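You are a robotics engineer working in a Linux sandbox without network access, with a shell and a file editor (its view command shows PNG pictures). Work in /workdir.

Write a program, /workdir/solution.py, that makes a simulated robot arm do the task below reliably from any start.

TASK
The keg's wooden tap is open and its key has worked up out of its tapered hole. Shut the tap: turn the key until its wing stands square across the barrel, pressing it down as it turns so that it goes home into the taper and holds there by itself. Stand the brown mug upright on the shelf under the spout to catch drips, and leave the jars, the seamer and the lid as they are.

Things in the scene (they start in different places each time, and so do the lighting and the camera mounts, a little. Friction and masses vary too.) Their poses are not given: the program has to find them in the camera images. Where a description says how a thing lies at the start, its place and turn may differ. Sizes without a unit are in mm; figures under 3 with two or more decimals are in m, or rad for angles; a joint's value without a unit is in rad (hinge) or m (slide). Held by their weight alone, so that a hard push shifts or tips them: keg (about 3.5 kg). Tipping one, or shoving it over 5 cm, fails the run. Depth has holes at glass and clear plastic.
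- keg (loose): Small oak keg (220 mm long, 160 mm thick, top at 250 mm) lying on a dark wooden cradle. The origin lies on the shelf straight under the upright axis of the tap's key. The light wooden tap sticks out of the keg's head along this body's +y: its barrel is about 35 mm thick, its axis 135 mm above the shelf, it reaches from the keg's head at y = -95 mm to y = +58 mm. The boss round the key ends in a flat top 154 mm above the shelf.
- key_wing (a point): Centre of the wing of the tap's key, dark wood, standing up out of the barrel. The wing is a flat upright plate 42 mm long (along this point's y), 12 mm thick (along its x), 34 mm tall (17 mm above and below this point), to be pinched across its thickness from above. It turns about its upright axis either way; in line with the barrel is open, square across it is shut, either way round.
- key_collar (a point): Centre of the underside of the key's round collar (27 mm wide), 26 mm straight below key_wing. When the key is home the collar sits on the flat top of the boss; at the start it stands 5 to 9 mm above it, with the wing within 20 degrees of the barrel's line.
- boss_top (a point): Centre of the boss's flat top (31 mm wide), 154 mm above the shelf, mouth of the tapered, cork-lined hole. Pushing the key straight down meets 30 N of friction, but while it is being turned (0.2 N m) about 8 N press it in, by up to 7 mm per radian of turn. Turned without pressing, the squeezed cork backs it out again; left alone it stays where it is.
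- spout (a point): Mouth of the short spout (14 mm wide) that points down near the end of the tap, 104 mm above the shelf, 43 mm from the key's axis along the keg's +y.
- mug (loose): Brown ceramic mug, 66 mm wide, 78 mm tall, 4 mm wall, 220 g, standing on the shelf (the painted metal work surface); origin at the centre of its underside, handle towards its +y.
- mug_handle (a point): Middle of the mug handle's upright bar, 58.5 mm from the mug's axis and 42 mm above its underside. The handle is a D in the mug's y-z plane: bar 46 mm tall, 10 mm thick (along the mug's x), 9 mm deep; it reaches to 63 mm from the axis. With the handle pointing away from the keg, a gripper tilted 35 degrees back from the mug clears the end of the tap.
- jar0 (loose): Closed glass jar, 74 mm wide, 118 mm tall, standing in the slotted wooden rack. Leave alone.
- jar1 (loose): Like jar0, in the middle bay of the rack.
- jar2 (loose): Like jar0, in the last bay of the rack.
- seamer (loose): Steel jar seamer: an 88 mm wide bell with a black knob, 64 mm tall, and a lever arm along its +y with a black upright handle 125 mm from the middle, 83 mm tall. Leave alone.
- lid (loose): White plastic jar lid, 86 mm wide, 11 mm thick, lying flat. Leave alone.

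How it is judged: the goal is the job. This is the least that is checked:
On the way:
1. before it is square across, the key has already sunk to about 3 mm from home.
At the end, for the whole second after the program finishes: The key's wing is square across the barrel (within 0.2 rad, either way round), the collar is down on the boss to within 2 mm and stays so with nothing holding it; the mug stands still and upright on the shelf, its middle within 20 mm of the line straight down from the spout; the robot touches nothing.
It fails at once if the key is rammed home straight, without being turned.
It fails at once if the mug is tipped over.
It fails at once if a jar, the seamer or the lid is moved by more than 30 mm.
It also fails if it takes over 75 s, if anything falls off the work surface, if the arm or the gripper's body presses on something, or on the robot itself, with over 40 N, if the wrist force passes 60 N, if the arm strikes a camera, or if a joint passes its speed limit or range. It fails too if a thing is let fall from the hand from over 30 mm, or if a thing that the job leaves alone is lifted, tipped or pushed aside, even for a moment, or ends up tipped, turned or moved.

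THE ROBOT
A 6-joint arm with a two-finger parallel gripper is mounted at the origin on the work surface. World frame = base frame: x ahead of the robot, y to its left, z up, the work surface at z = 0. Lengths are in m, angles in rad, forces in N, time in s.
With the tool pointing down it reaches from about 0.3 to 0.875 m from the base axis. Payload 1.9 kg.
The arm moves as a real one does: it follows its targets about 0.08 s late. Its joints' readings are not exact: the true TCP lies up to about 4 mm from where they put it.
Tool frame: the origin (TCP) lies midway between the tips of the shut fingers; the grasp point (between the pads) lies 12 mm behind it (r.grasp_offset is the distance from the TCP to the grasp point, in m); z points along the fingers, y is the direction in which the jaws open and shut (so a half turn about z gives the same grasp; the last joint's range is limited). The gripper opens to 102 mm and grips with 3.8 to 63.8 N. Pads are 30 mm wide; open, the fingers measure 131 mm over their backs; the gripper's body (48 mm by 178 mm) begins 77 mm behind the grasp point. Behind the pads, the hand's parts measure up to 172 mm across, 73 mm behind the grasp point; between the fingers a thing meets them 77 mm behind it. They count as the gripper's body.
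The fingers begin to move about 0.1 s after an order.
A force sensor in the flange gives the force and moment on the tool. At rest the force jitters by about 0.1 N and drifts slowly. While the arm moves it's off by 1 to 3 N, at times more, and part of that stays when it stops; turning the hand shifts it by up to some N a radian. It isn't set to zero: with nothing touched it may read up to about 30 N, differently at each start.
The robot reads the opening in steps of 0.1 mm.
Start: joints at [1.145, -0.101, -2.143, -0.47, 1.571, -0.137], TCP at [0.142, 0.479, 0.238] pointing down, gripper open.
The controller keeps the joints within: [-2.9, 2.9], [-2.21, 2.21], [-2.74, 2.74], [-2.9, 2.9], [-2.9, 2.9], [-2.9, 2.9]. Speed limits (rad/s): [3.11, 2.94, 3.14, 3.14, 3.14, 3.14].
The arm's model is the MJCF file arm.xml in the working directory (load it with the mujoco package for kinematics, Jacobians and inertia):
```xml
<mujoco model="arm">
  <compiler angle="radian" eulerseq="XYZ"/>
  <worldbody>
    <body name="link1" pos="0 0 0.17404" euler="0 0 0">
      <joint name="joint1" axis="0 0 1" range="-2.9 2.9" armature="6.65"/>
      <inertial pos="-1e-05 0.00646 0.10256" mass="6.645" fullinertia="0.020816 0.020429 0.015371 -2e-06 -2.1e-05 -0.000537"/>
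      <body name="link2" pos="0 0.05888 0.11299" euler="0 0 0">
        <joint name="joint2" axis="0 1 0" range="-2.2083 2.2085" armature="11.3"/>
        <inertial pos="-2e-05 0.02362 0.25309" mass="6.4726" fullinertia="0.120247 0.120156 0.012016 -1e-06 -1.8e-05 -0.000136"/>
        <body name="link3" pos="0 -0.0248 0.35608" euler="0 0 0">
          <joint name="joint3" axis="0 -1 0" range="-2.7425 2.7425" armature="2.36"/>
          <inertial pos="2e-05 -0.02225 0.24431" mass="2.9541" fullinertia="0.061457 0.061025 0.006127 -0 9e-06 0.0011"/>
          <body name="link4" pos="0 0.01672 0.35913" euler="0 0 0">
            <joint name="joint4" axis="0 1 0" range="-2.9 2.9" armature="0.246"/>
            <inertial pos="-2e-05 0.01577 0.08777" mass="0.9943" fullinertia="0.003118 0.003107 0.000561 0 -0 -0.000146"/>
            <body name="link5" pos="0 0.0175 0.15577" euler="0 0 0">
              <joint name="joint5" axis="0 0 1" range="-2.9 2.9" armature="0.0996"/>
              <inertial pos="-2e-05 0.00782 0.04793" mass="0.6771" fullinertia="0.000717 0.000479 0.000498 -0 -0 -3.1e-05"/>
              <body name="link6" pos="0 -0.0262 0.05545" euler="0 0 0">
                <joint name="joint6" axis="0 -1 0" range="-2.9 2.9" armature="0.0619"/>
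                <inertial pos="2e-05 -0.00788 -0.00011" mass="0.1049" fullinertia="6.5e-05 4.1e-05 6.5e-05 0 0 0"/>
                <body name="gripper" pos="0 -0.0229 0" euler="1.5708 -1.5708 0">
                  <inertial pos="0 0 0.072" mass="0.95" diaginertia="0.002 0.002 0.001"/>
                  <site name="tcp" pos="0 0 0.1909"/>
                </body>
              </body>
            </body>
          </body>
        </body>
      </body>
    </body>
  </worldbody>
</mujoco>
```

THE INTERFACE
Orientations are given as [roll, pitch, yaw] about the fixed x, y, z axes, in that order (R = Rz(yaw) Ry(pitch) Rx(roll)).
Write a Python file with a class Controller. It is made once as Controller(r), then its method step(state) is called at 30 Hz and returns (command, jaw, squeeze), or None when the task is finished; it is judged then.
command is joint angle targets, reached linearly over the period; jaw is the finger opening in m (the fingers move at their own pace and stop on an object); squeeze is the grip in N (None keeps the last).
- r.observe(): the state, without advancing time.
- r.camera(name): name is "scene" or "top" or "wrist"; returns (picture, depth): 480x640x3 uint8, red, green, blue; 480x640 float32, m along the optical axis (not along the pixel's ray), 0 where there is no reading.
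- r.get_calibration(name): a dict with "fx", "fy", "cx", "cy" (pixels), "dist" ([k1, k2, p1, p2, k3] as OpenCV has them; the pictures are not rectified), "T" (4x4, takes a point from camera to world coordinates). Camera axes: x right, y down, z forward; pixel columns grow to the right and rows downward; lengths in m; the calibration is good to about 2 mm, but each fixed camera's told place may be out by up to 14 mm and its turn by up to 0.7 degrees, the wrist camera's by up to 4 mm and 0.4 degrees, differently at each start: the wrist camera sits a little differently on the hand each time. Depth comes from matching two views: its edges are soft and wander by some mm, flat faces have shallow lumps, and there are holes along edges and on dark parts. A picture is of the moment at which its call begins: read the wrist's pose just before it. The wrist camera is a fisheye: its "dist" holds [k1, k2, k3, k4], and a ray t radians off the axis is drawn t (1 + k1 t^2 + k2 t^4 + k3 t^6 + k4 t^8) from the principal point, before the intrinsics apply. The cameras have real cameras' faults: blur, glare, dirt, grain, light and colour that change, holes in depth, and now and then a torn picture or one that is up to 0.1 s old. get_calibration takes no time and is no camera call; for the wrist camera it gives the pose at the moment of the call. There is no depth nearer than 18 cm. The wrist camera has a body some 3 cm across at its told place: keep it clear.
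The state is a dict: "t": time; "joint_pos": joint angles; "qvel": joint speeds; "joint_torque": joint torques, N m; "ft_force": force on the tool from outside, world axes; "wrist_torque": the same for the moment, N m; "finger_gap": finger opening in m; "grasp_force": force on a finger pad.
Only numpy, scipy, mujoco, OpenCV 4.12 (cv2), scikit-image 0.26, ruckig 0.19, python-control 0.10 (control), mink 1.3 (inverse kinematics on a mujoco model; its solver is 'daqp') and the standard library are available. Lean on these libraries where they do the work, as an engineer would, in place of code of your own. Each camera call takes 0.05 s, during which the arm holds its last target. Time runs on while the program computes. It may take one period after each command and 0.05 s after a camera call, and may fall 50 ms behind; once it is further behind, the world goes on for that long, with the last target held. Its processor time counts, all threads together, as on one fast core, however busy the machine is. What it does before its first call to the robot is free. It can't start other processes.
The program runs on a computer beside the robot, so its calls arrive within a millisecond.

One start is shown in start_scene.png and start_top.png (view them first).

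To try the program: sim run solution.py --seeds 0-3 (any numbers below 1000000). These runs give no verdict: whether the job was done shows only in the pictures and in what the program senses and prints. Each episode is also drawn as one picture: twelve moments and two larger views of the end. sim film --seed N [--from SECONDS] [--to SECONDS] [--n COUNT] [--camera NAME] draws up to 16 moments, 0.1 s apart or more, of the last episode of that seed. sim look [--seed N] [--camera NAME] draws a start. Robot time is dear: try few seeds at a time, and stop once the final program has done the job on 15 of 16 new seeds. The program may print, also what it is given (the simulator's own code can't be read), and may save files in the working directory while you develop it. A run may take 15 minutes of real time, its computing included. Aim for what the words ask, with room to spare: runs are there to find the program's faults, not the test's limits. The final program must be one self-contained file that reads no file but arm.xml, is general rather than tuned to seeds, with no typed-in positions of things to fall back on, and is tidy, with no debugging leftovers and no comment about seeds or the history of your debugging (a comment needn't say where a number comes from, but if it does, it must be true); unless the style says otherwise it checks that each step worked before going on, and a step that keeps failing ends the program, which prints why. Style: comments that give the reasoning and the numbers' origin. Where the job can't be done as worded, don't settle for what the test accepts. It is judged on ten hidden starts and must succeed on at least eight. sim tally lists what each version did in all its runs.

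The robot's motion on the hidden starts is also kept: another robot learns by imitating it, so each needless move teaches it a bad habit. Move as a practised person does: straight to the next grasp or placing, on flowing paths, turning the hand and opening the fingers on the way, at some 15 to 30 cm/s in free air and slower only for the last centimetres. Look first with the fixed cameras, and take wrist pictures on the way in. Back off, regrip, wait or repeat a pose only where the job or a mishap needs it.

```bash
cd /workdir; ls -la; cat arm.xml | head -5; sim --help; nproc
```

View /workdir/start_scene.png

View /workdir/start_top.png

```text
total 788
drwxr-xr-x  3 agent agent   4096 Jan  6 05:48 .
drwxr-xr-x 23 root  root    4096 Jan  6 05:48 ..
-rw-r--r--  1 agent agent   2091 Jan  1  1970 arm.xml
drwxr-xr-x  2 agent agent   4096 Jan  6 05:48 pics
-rw-r--r--  1 agent agent 423545 Jan  1  1970 start_scene.png
-rw-r--r--  1 agent agent 360612 Jan  1  1970 start_top.png
<mujoco model="arm">
  <compiler angle="radian" eulerseq="XYZ"/>
  <worldbody>
    <body name="link1" pos="0 0 0.17404" euler="0 0 0">
      <joint name="joint1" axis="0 0 1" range="-2.9 2.9" armature="6.65"/>
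usage: sim [-h] {run,look,film,tally} ...

positional arguments:
  {run,look,film,tally}

options:
  -h, --help            show this help message and exit
4
```

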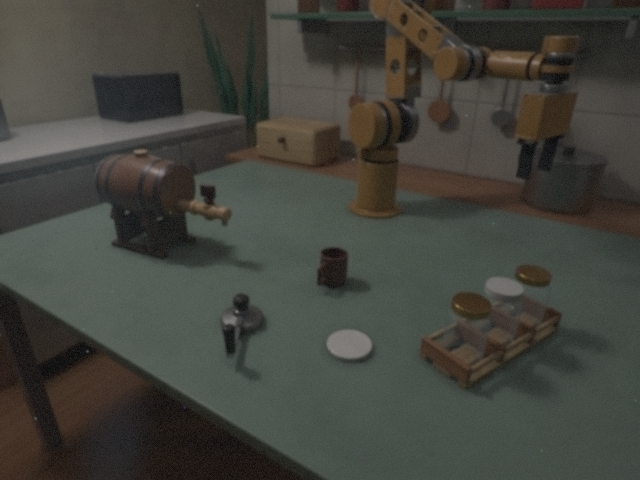

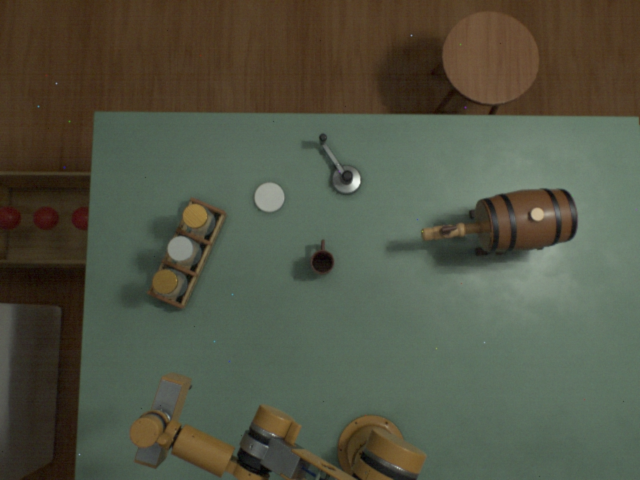

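```bash
cd /workdir; for c in run look film tally; do sim $c -h; done; for s in 1 2 3 4 5 6; do sim look --seed $s --camera top; done; sim look --seed 1 --camera wrist; ls pics
```

```text
usage: sim run [-h] [--seeds SEEDS] [--film] program

positional arguments:
  program

options:
  -h, --help     show this help message and exit
  --seeds SEEDS
  --film
usage: sim look [-h] [--seed SEED] [--camera CAMERA]

options:
  -h, --help       show this help message and exit
  --seed SEED
  --camera CAMERA
usage: sim film [-h] [--seed SEED] [--from START] [--to STOP] [--n N]
                [--camera CAMERA]

options:
  -h, --help       show this help message and exit
  --seed SEED
  --from START
  --to STOP
  --n N
  --camera CAMERA
usage: sim tally [-h] [program]

positional arguments:
  program

options:
  -h, --help  show this help message and exit
picture: /workdir/pics/look_1.png
picture: /workdir/pics/look_2.png
picture: /workdir/pics/look_3.png
picture: /workdir/pics/look_4.png
picture: /workdir/pics/look_5.png
picture: /workdir/pics/look_6.png
picture: /workdir/pics/look_7.png
look_1.png
look_2.png
look_3.png
look_4.png
look_5.png
look_6.png
look_7.png
```

```bash
cd /workdir; python -c "
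import cv2,numpy as np
I=[cv2.imread(f'pics/look_{i}.png') for i in range(1,8)];print([i.shape for i in I])
cv2.imwrite('m.png',np.vstack([np.hstack(I[:3]),np.hstack(I[3:6])]))"
```

View /workdir/m.png

View /workdir/pics/look_7.png

```text
[(480, 640, 3), (480, 640, 3), (480, 640, 3), (480, 640, 3), (480, 640, 3), (480, 640, 3), (480, 640, 3)]
```

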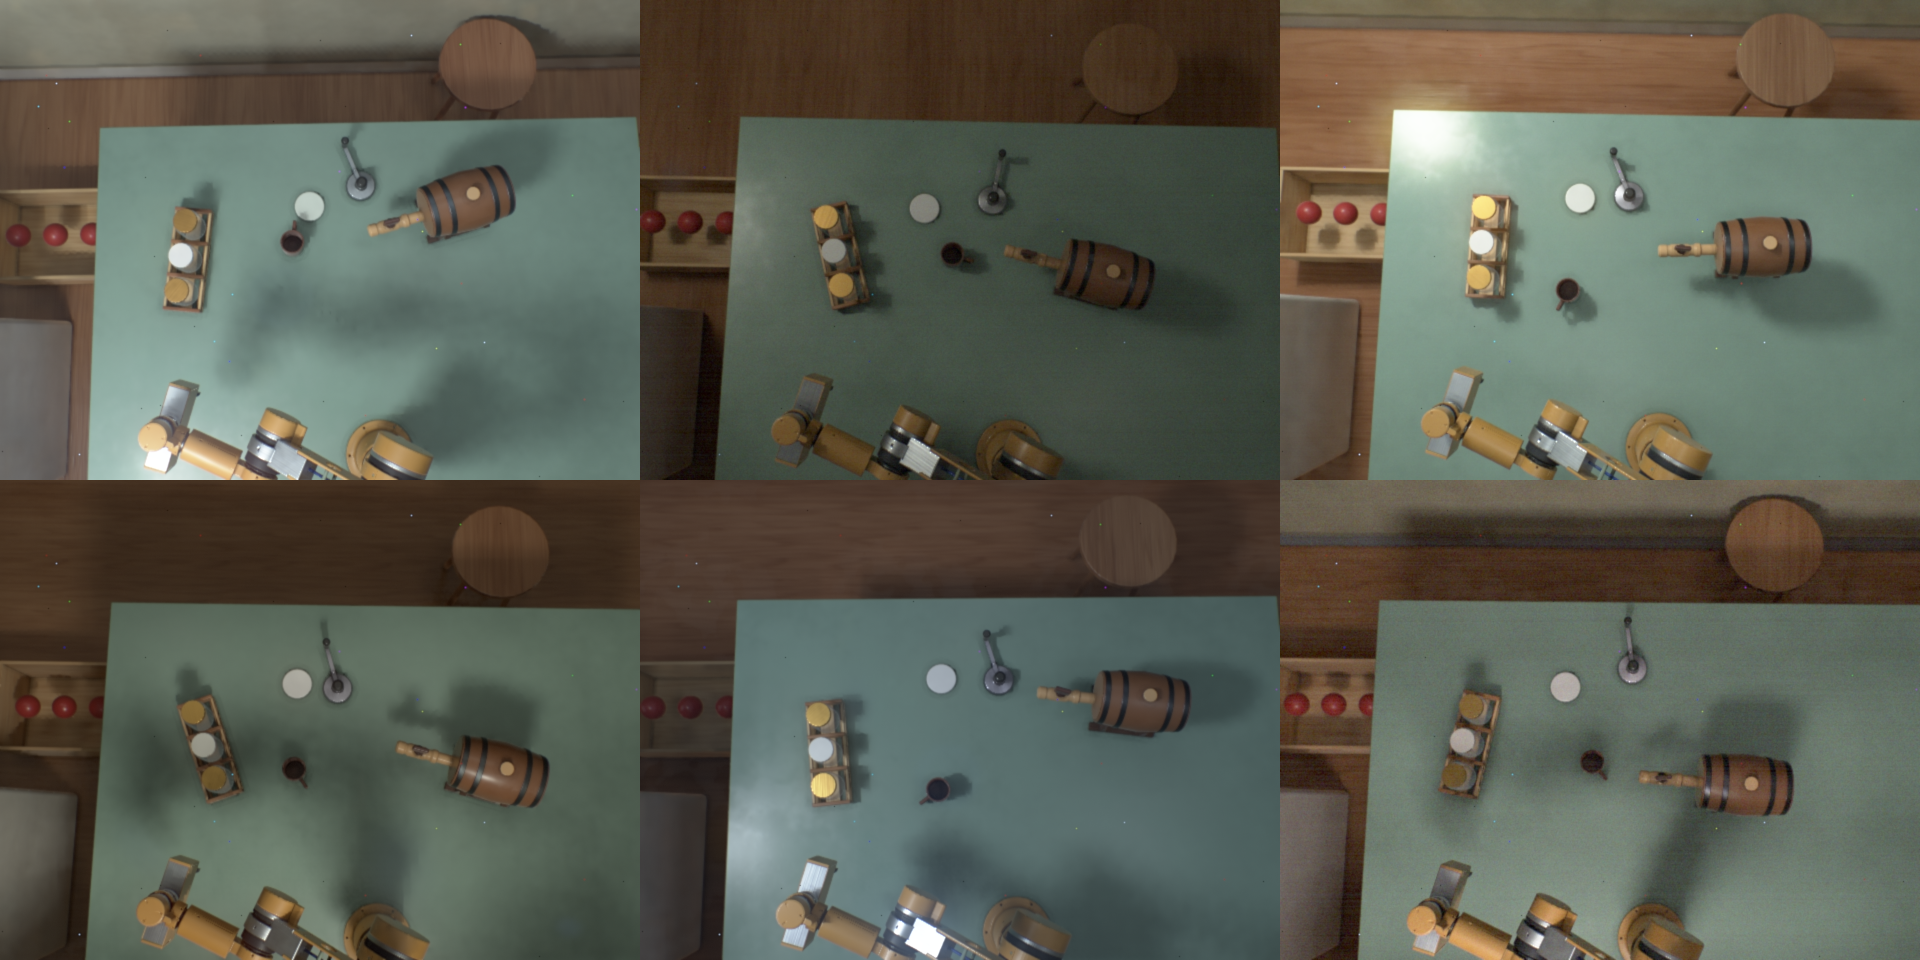

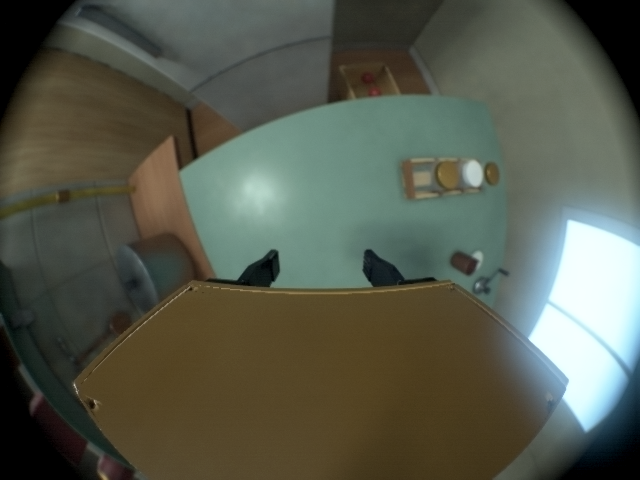

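```bash
cd /workdir; mkdir -p data; cat > grab.py <<'E'
import numpy as np, pickle, time, os
class Controller:
    def __init__(s,r):
        s.r=r
        d={'state':r.observe(),'go':r.grasp_offset}
        for n in ['top','scene','wrist']:
            d[n]=[(r.get_calibration(n),)+tuple(r.camera(n)) for _ in range(3 if n!='wrist' else 1)]
        print([a for a in dir(r) if not a.startswith('_')], d['state'])
        for n in ['top','scene','wrist']: print(n,d[n][0][0])
        pickle.dump(d,open('data/g_%d.pkl'%time.time_ns(),'wb'))
    def step(s,st): return None
E
sim run grab.py --seeds 0-7 | head -70; ls data
```

```text
seed 0: ran (1.65 s)
  peaks (forces smoothed over 0.04 s; joint_speed as a share of its limit): {'wrist_N': 0.02, 'joint_speed': 0.0}
  printed:
    ['Unreachable', 'camera', 'get_calibration', 'grasp_offset', 'observe'] {'t': 0.0, 'joint_pos': array([ 1.14499245, -0.10128712, -2.14261778, -0.46976526,  1.57080044,
           -0.1370201 ]), 'qvel': array([ 0.0005356 , -0.00046138, -0.00210332, -0.00101738, -0.00122362,
           -0.00026744]), 'joint_torque': array([ 3.94936303e-02, -1.83908593e+01,  2.11677309e+01, -4.56546548e+00,
           -1.09606975e-02,  1.94079083e-02]), 'ft_force': array([  5.15915172,   9.69570178, -16.226254  ]), 'wrist_torque': array([ 0.2461525 , -0.30807066, -0.10468453]), 'grasp_force': 0.0, 'finger_gap': 0.10196999999999999}
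    top {'fx': 610.48, 'fy': 610.1999999999999, 'cx': 319.0733333333333, 'cy': 238.20666666666668, 'dist': array([0., 0., 0., 0., 0.]), 'T': array([[-1.30116618e-02, -9.89748728e-01,  1.42225710e-01,
             3.54535834e-01],
           [-9.99915338e-01,  1.28634072e-02, -1.96180588e-03,
             1.51050976e-01],
           [ 1.12187644e-04, -1.42239196e-01, -9.89832308e-01,
             1.72201609e+00],
           [ 0.00000000e+00,  0.00000000e+00,  0.00000000e+00,
             1.00000000e+00]])}
    scene {'fx': 429.8, 'fy': 429.6, 'cx': 320.5, 'cy': 239.9, 'dist': array([-0.028 ,  0.0185,  0.    ,  0.    ,  0.    ]), 'T': array([[-0.50163244,  0.38277965, -0.77578646,  1.28193101],
           [ 0.86496189,  0.23680313, -0.44245361,  0.5712867 ],
           [ 0.01434643, -0.89297481, -0.44987794,  0.54253051],
           [ 0.        ,  0.        ,  0.        ,  1.        ]])}
    wrist {'fx': 152.5, 'fy': 152.2, 'cx': 320.5, 'cy': 237.15, 'dist': array([ 0.1013, -0.0175,  0.    ,  0.    ]), 'T': array([[ 9.59024167e-01, -2.74784739e-01, -6.90361809e-02,
             1.59117004e-01],
           [-2.83323342e-01, -9.29488857e-01, -2.36174402e-01,
             5.47191622e-01],
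           [ 7.28760525e-04,  2.46056521e-01, -9.69255208e-01,
             4.10141922e-01],
           [ 0.00000000e+00,  0.00000000e+00,  0.00000000e+00,
             1.00000000e+00]])}
seed 1: ran (1.65 s)
  peaks (forces smoothed over 0.04 s; joint_speed as a share of its limit): {'wrist_N': 0.02, 'joint_speed': 0.0}
  printed:
    ['Unreachable', 'camera', 'get_calibration', 'grasp_offset', 'observe'] {'t': 0.0, 'joint_pos': array([ 1.14500174, -0.1012786 , -2.14263074, -0.46977452,  1.57080306,
           -0.1369955 ]), 'qvel': array([-0.000645  ,  0.00037086, -0.00185152, -0.0003779 ,  0.00206162,
            0.0012222 ]), 'joint_torque': array([  0.05000425, -18.45441696,  21.19171981,  -4.55826751,
             0.04259906,   0.04515604]), 'ft_force': array([ 1.38301816, -9.40018635, -4.1883948 ]), 'wrist_torque': array([-0.09560512,  0.03851568, -0.10147241]), 'grasp_force': 0.0, 'finger_gap': 0.10196999999999999}
    top {'fx': 610.48, 'fy': 610.1999999999999, 'cx': 319.0733333333333, 'cy': 238.20666666666668, 'dist': array([0., 0., 0., 0., 0.]), 'T': array([[-0.0197009 , -0.98864927,  0.14894463,  0.3271356 ],
           [-0.9997528 ,  0.02101569,  0.0072585 ,  0.1646434 ],
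           [-0.01030629, -0.14876481, -0.9888189 ,  1.73672353],
           [ 0.        ,  0.        ,  0.        ,  1.        ]])}
    scene {'fx': 429.8, 'fy': 429.6, 'cx': 320.5, 'cy': 239.9, 'dist': array([-0.028 ,  0.0185,  0.    ,  0.    ,  0.    ]), 'T': array([[-0.47555483,  0.37423428, -0.79611325,  1.28818536],
           [ 0.87962621,  0.21285381, -0.42538333,  0.55220972],
           [ 0.01026272, -0.90257518, -0.43040994,  0.49649425],
           [ 0.        ,  0.        ,  0.        ,  1.        ]])}
    wrist {'fx': 152.5, 'fy': 152.2, 'cx': 320.5, 'cy': 237.15, 'dist': array([ 0.1013, -0.0175,  0.    ,  0.    ]), 'T': array([[ 9.59024167e-01, -2.74784739e-01, -6.90361809e-02,
             1.59120654e-01],
           [-2.83323342e-01, -9.29488857e-01, -2.36174402e-01,
             5.47190112e-01],
           [ 7.28760525e-04,  2.46056521e-01, -9.69255208e-01,
             4.10143650e-01],
           [ 0.00000000e+00,  0.00000000e+00,  0.00000000e+00,
             1.00000000e+00]])}
seed 2: ran (1.65 s)
  peaks (forces smoothed over 0.04 s; joint_speed as a share of its limit): {'wrist_N': 0.02, 'joint_speed': 0.0}
  printed:
    ['Unreachable', 'camera', 'get_calibration', 'grasp_offset', 'observe'] {'t': 0.0, 'joint_pos': array([ 1.14501426, -0.10127828, -2.14262476, -0.46976613,  1.57079295,
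           -0.13698804]), 'qvel': array([-0.0008579 , -0.00069506,  0.00069202,  0.00030913,  0.00123438,
           -0.00152278]), 'joint_torque': array([ 3.96677496e-02, -1.84971411e+01,  2.11658368e+01, -4.56643172e+00,
           -6.56272270e-03, -3.48932707e-02]), 'ft_force': array([ -0.387705  ,  -3.45298163, -13.96671211]), 'wrist_torque': array([ 0.10941838,  0.19606041, -0.04995433]), 'grasp_force': 0.0, 'finger_gap': 0.10196999999999999}
    top {'fx': 610.48, 'fy': 610.1999999999999, 'cx': 319.0733333333333, 'cy': 238.20666666666668, 'dist': array([0., 0., 0., 0., 0.]), 'T': array([[ 0.01319912, -0.98856147,  0.15023985,  0.34557813],
           [-0.99975554, -0.01571267, -0.01555547,  0.17777286],
           [ 0.0177382 , -0.1499978 , -0.9885272 ,  1.75097093],
           [ 0.        ,  0.        ,  0.        ,  1.        ]])}
    scene {'fx': 429.8, 'fy': 429.6, 'cx': 320.5, 'cy': 239.9, 'dist': array([-0.028 ,  0.0185,  0.    ,  0.    ,  0.    ]), 'T': array([[-0.50715428,  0.38756092, -0.76979937,  1.29867576],
           [ 0.86168814,  0.21042374, -0.46175254,  0.58388946],
           [-0.01697317, -0.89750676, -0.44067395,  0.52036802],
           [ 0.        ,  0.        ,  0.        ,  1.        ]])}
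    wrist {'fx': 152.5, 'fy': 152.2, 'cx': 320.5, 'cy': 237.15, 'dist': array([ 0.1013, -0.0175,  0.    ,  0.    ]), 'T': array([[ 9.59024167e-01, -2.74784739e-01, -6.90361809e-02,
             1.59127534e-01],
           [-2.83323342e-01, -9.29488857e-01, -2.36174402e-01,
             5.47187502e-01],
           [ 7.28760525e-04,  2.46056521e-01, -9.69255208e-01,
g_1799214569677088040.pkl
g_1799214570132323562.pkl
g_1799214570273798276.pkl
g_1799214571330507221.pkl
g_1799214575990424920.pkl
g_1799214576137052828.pkl
g_1799214576328958638.pkl
```

```bash
cd /workdir; ls data; cat > v.py <<'E'
import numpy as np,cv2,pickle,glob
def cloud(c,d):
    v,u=np.mgrid[:480,:640]
    K=np.array([[c['fx'],0,c['cx']],[0,c['fy'],c['cy']],[0,0,1]])
    p=np.stack([u,v],-1).reshape(-1,1,2).astype(float)
    n=cv2.undistortPoints(p,K,c['dist']).reshape(480,640,2)
    P=np.dstack([n*d[...,None],d])
    return P@c['T'][:3,:3].T+c['T'][:3,3]
if __name__=='__main__':
  rows=[]
  for f in sorted(glob.glob('data/g_*'))[:4]:
    D=pickle.load(open(f,'rb'));print(D['go'],D['top'][0][0]['T'][:3,3])
    row=[]
    for n,sl in [('top',np.s_[130:330,250:600]),('scene',np.s_[120:320,70:420])]:
        c,im,d=D[n][0];P=cloud(c,d)
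        h=cv2.applyColorMap(np.clip((P[...,2]+.02)/.22*255,0,255).astype('u1'),cv2.COLORMAP_TURBO);h[d==0]=0
        row+=[im[sl][...,::-1],h[sl]]
    rows.append(np.hstack(row))
  cv2.imwrite('m.png',cv2.resize(np.vstack(rows),None,fx=1.4,fy=1.4,interpolation=0))
E
python v.py
```

View /workdir/m.png

```text
g_1799214569677088040.pkl
g_1799214570132323562.pkl
g_1799214570273798276.pkl
g_1799214571330507221.pkl
g_1799214575990424920.pkl
g_1799214576137052828.pkl
g_1799214576328958638.pkl
g_1799214578257505836.pkl
0.0115 [0.35767697 0.16147264 1.7501936 ]
0.0115 [0.34557813 0.17777286 1.75097093]
0.0115 [0.3271356  0.1646434  1.73672353]
0.0115 [0.35453583 0.15105098 1.72201609]
```

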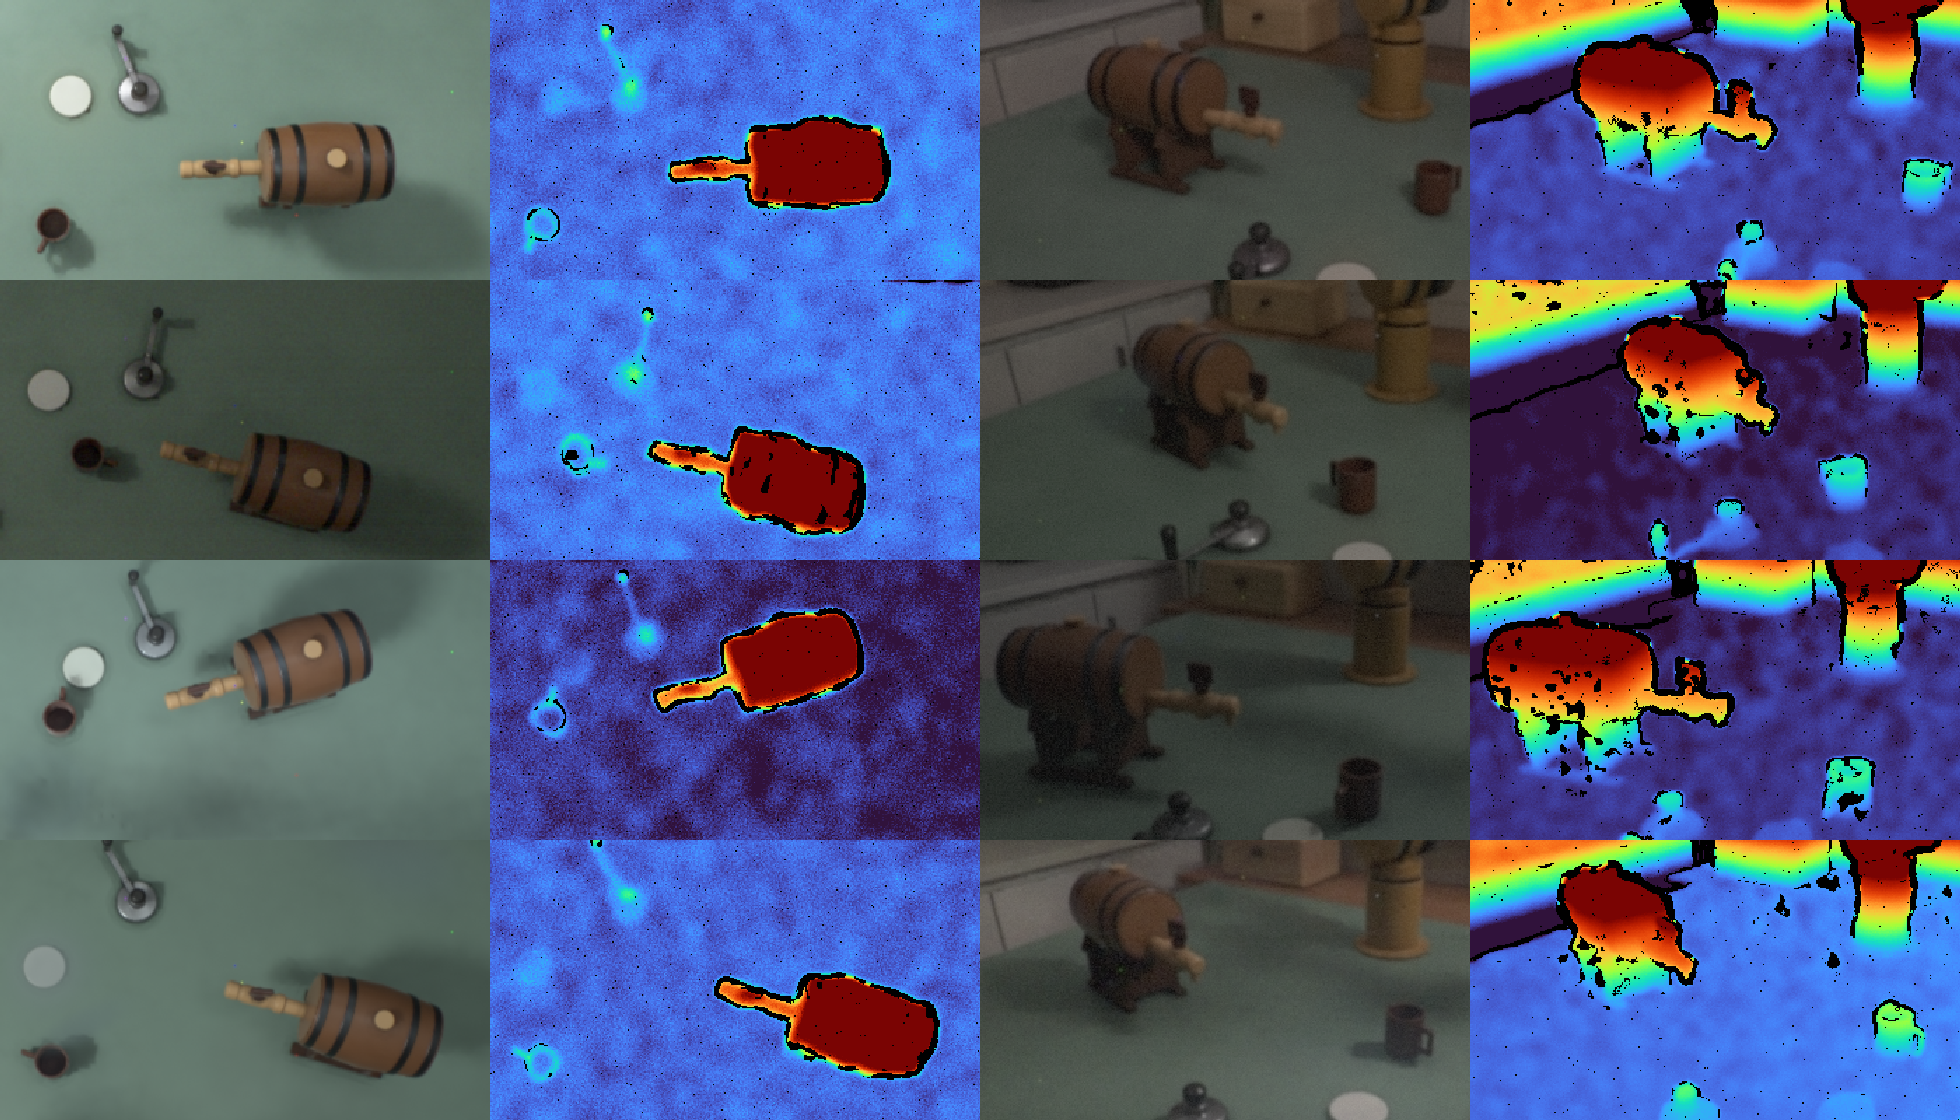

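```bash
cd /workdir; cat > t.py <<'E'
import numpy as np,cv2,pickle,glob,mujoco,time
from v import cloud
from scipy import ndimage as ndi
np.set_printoptions(precision=4,suppress=True)
m=mujoco.MjModel.from_xml_path('arm.xml');d=mujoco.MjData(m)
rows=[]
for i,f in enumerate(sorted(glob.glob('data/g_*'))):
    D=pickle.load(open(f,'rb'))
    d.qpos[:]=D['state']['joint_pos'];mujoco.mj_kinematics(m,d)
    T=np.eye(4);T[:3,:3]=d.site_xmat[0].reshape(3,3);T[:3,3]=d.site_xpos[0]
    if i==0: print(T,np.linalg.inv(T)@D['wrist'][0][0]['T'],d.xpos,sep='\n')
    c=D['top'][0][0];im=np.median([x[1] for x in D['top']],0);dep=np.median([x[2] for x in D['top']],0)
    P=cloud(c,dep);ok=(dep>0)&(abs(P[...,2])<.05)
    Q=P[ok]
    for th in(.03,.015,.008):
        w=np.linalg.lstsq(np.c_[Q[:,:2],np.ones(len(Q))],Q[:,2],rcond=None)[0];r=Q[:,2]-Q[:,:2]@w[:2]-w[2];Q=Q[abs(r)<th]
    print(w,r.std(),Q[:,:2].min(0),Q[:,:2].max(0))
    w=D['wrist'][0][1]
    rows.append(cv2.resize(w[225:305,220:420,::-1],None,fx=4,fy=4,interpolation=cv2.INTER_CUBIC))
cv2.imwrite('m.png',np.vstack([np.hstack(rows[i:i+2]) for i in range(0,8,2)]))
E
python t.py
```

View /workdir/m.png

```text
[[ 0.2848  0.9586 -0.0003  0.1423]
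 [ 0.9586 -0.2848 -0.0007  0.4791]
 [-0.0008 -0.0001 -1.      0.2383]
 [ 0.      0.      0.      1.    ]]
[[ 0.0015 -0.9694 -0.2453  0.0699]
 [ 1.      0.0013  0.0012 -0.0033]
 [-0.0009 -0.2453  0.9694 -0.1719]
 [ 0.      0.      0.      1.    ]]
[[ 0.      0.      0.    ]
 [ 0.      0.      0.174 ]
 [-0.0536  0.0243  0.287 ]
 [-0.0459 -0.0187  0.6413]
 [ 0.0711  0.2797  0.4785]
 [ 0.1195  0.4288  0.4783]
 [ 0.1424  0.4793  0.4521]
 [ 0.1424  0.4793  0.4292]]
[-0.0037 -0.0078  0.0117] 0.0046038849460987505 [-0.1061 -0.7696] [0.9453 0.784 ]
[0.0044 0.0025 0.0091] 0.004737665203823183 [-0.0602 -0.7948] [0.9606 0.7983]
[-0.0036  0.0111 -0.0074] 0.004697876279020408 [-0.092  -0.7743] [0.9362 0.8212]
[-0.0034  0.0025  0.0088] 0.004458656450534665 [-0.0654 -0.7937] [0.9525 0.8019]
[-0.0053  0.0012 -0.0001] 0.004637993993070782 [-0.075  -0.7727] [0.9341 0.8014]
[ 0.0002 -0.0089  0.0095] 0.004513896927818848 [-0.0709 -0.7941] [0.9415 0.7911]
[-0.0015  0.0005 -0.0143] 0.004656945765939095 [-0.0952 -0.8075] [0.9506 0.8046]
[ 0.0079 -0.0013 -0.007 ] 0.004494486667118158 [-0.0805 -0.7549] [0.9519 0.7973]
```

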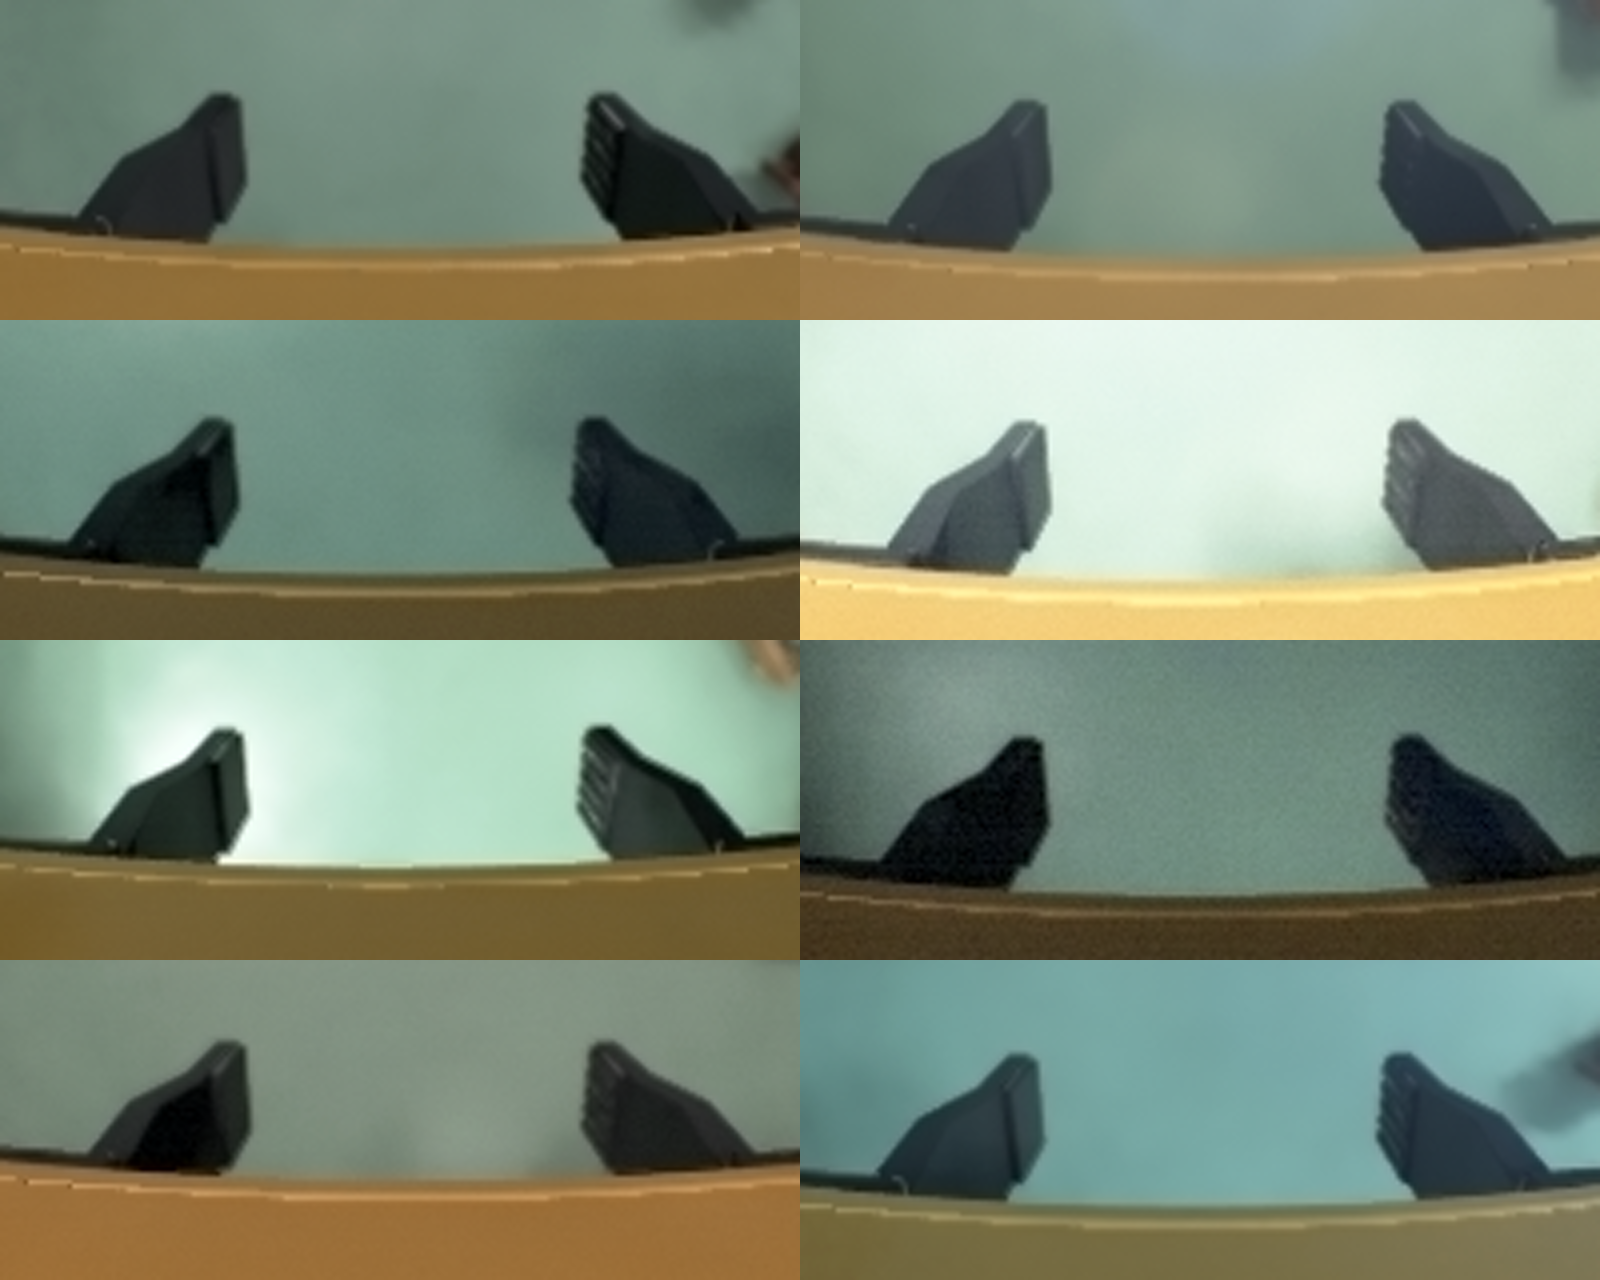

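```bash
cd /workdir; cat > core.py <<'E'
import cv2
import mink
import mujoco
import numpy as np
from ruckig import InputParameter, Ruckig, Trajectory
from scipy import ndimage
from scipy.interpolate import BSpline
from scipy.spatial import cKDTree

cv2.setNumThreads(1)
DT = 1 / 30
UP = np.array([0.0, 0.0, 1.0])

class Failure(Exception):
    pass

def wrap(angle, period=2 * np.pi):
    return (angle + period / 2) % period - period / 2

def rot_z(a):
    c, s = np.cos(a), np.sin(a)
    return np.array([[c, -s, 0], [s, c, 0], [0, 0, 1]])

def unit(a):
    return np.array([np.cos(a), np.sin(a), 0.0])

def tool_axes(pose):
    c, s = np.cos(pose[4]), np.sin(pose[4])
    return rot_z(pose[3]) @ np.array([[c, 0, s], [0, -1, 0], [s, 0, -c]])

class View:
    def __init__(self, picture, calibration, fisheye=False):
        c = calibration
        self.picture, self.fisheye = picture, fisheye
        self.K = np.array([[c["fx"], 0, c["cx"]], [0, c["fy"], c["cy"]], [0, 0, 1]])
        self.dist = np.asarray(c["dist"], float)
        self.R, self.eye = np.array(c["T"])[:3, :3], np.array(c["T"])[:3, 3]

    def project(self, points):
        p = (points - self.eye) @ self.R
        r = np.hypot(p[..., 0], p[..., 1]) + 1e-9
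        if self.fisheye:
            t = np.arctan2(r, p[..., 2])
            drawn = t * np.polyval([*self.dist[::-1], 1], t * t)
        else:
            t = r / p[..., 2]
            drawn = t * np.polyval([*self.dist[[4, 1, 0]], 1], t * t)
        return p[..., :2] * (drawn / r)[..., None] * np.diag(self.K)[:2] + self.K[:2, 2]

    def plan(self, centre, half, step):
        g = np.arange(-half, half + 1) * step
        x, y = np.meshgrid(g, g)
        uv = self.project(centre + np.dstack([x, y, 0 * x])).astype(np.float32)
        return cv2.remap(self.picture, uv, None, cv2.INTER_CUBIC, borderMode=cv2.BORDER_REPLICATE).astype(np.float32)

def level(view, depth):
    v, u = np.nonzero(depth > 0)
    rays = cv2.undistortPoints(np.c_[u, v].astype(np.float32)[:, None], view.K, view.dist)[:, 0]
    local = np.c_[rays, np.ones(len(rays))] * depth[v, u, None]
    shelf = local[::11] @ view.R.T + view.eye
    plane = np.zeros(3)
    for band in (0.05, 0.02, 0.01):
        near = shelf[abs(shelf[:, 2] - shelf[:, :2] @ plane[:2] - plane[2]) < band]
        plane = np.linalg.lstsq(np.c_[near[:, :2], np.ones(len(near))], near[:, 2], rcond=None)[0]
    view.R = cv2.Rodrigues(np.array([-plane[1], plane[0], 0.0]))[0] @ view.R
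    view.eye = view.eye - UP * (view.eye[:2] @ plane[:2] + plane[2])
    return local @ view.R.T + view.eye

CELL=0.005
def blobs(points):
    cells = ((points[:, :2] - points[:, :2].min(0)) / CELL).astype(int)
    grid = np.zeros(cells.max(0) + 1, bool)
    grid[tuple(cells.T)] = True
    labels, n = ndimage.label(ndimage.binary_dilation(grid), np.ones((3, 3)))
    of_point = labels[tuple(cells.T)]
    return [points[of_point == k] for k in np.flatnonzero(np.bincount(of_point) > 30)]

def rough_keg(cloud):
    for blob in blobs(cloud[cloud[:, 2] > 0.11]):
        body = blob[blob[:, 2] > 0.2]
        if len(body) < 1000 or not 0.23 < np.percentile(body[:, 2], 90) < 0.27: continue
        middle = body.mean(0) * [1, 1, 0]
        axis = np.r_[np.linalg.eigh(np.cov(body[:, :2].T))[1][:, 1], 0]
        along = (blob - middle) @ axis
        if -along.min() > along.max(): axis, along = -axis, -along
        tap = blob[along > 0.15]
        if len(tap) < 100: continue
        axis = tap.mean(0) * [1, 1, 0] - middle
        axis /= np.linalg.norm(axis)
        end = np.percentile((tap - middle) @ axis, 98)
        return middle + axis * (end - 0.058), np.arctan2(axis[1], axis[0]), end

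def rough_mug(cloud):
    out=[]
    for blob in blobs(cloud[cloud[:, 2] > 0.03]):
        if np.percentile(blob[:,2],95)<.1: out.append((blob.mean(0),len(blob),np.percentile(blob[:,2],[50,95])))
    return out
E
cat > t.py <<'E'
from core import *
import pickle,glob,time
np.set_printoptions(precision=3,suppress=True)
rows=[]
for f in sorted(glob.glob('data/g_*')):
    D=pickle.load(open(f,'rb'));t=time.time()
    v=View(np.median([x[1] for x in D['top']],0).astype('u1'),D['top'][0][0]);cl=level(v,np.median([x[2] for x in D['top']],0))
    cl=cl[(np.hypot(cl[:,0],cl[:,1])<.9)&(cl[:,0]>.25)]
    k=rough_keg(cl);ms=rough_mug(cl);print(k,time.time()-t);[print('   ',m) for m in ms]
    m=max([m for m in ms if m[0][0]<.62 and m[0][1]<.35 and m[0][1]>.1],key=lambda m:m[1])
    a=v.plan(k[0]+UP*.18,110,.001);b=v.plan(m[0],110,.001)
    f=lambda a:np.clip(128+200*np.log((a[...,:1]+8)/(a[...,1:2]+8)),0,255).repeat(3,2)
    rows.append(np.vstack([a*110/a.mean(),f(a),b*110/b.mean(),f(b)]))
cv2.imwrite('m.png',np.clip(np.hstack(rows)[...,::-1],0,255).astype('u1'))
E
python t.py
```

View /workdir/m.png

```text
(array([ 0.535, -0.044,  0.   ]), np.float64(1.6092050805378721), np.float64(0.2486258005338615)) 0.1025686264038086
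    (array([0.419, 0.279, 0.037]), 183, array([0.037, 0.048]))
    (array([ 0.625, -0.4  ,  0.042]), 37, array([0.038, 0.064]))
    (array([0.71 , 0.094, 0.044]), 157, array([0.043, 0.059]))
    (array([0.82 , 0.148, 0.055]), 66, array([0.056, 0.072]))
(array([ 0.536, -0.036,  0.   ]), np.float64(1.2975886858576922), np.float64(0.2470091072975744)) 0.0816195011138916
    (array([0.557, 0.156, 0.036]), 174, array([0.036, 0.044]))
    (array([0.717, 0.056, 0.045]), 199, array([0.043, 0.062]))
    (array([0.84 , 0.027, 0.05 ]), 66, array([0.049, 0.066]))
(array([ 0.61 , -0.035,  0.   ]), np.float64(1.8162679560242168), np.float64(0.24483299429294006)) 0.07871389389038086
    (array([0.591, 0.23 , 0.04 ]), 203, array([0.04 , 0.052]))
    (array([0.749, 0.038, 0.046]), 195, array([0.044, 0.064]))
    (array([0.871, 0.081, 0.048]), 46, array([0.049, 0.064]))
(array([ 0.57, -0.16,  0.  ]), np.float64(1.2470004958113434), np.float64(0.24755084351749648)) 0.07737064361572266
    (array([0.467, 0.245, 0.036]), 162, array([0.035, 0.045]))
    (array([0.796, 0.061, 0.043]), 117, array([0.042, 0.057]))
(array([ 0.492, -0.097,  0.   ]), np.float64(1.277274479555905), np.float64(0.2502355513352452)) 0.07551741600036621
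    (array([0.445, 0.231, 0.036]), 144, array([0.035, 0.044]))
    (array([0.691, 0.117, 0.044]), 195, array([0.044, 0.058]))
    (array([0.811, 0.149, 0.051]), 90, array([0.052, 0.07 ]))
(array([ 0.425, -0.016,  0.   ]), np.float64(1.4970455355581), np.float64(0.2470448844060062)) 0.08191299438476562
    (array([0.439, 0.148, 0.036]), 38, array([0.036, 0.044]))
    (array([0.748, 0.063, 0.044]), 192, array([0.042, 0.062]))
    (array([0.865, 0.073, 0.047]), 62, array([0.045, 0.068]))
(array([ 0.628, -0.125,  0.   ]), np.float64(1.3976058281090342), np.float64(0.2474432338371368)) 0.0744023323059082
    (array([0.384, 0.238, 0.036]), 78, array([0.034, 0.046]))
    (array([ 0.709, -0.421,  0.043]), 44, array([0.04 , 0.059]))
    (array([0.699, 0.032, 0.046]), 217, array([0.046, 0.063]))
    (array([0.83 , 0.061, 0.052]), 50, array([0.056, 0.072]))
(array([ 0.591, -0.146,  0.   ]), np.float64(1.3772654177719017), np.float64(0.24654217611771376)) 0.07621169090270996
    (array([0.427, 0.317, 0.037]), 197, array([0.036, 0.044]))
    (array([ 0.679, -0.313,  0.046]), 38, array([0.045, 0.081]))
    (array([0.721, 0.116, 0.045]), 191, array([0.044, 0.062]))
    (array([0.836, 0.156, 0.051]), 63, array([0.052, 0.069]))
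```

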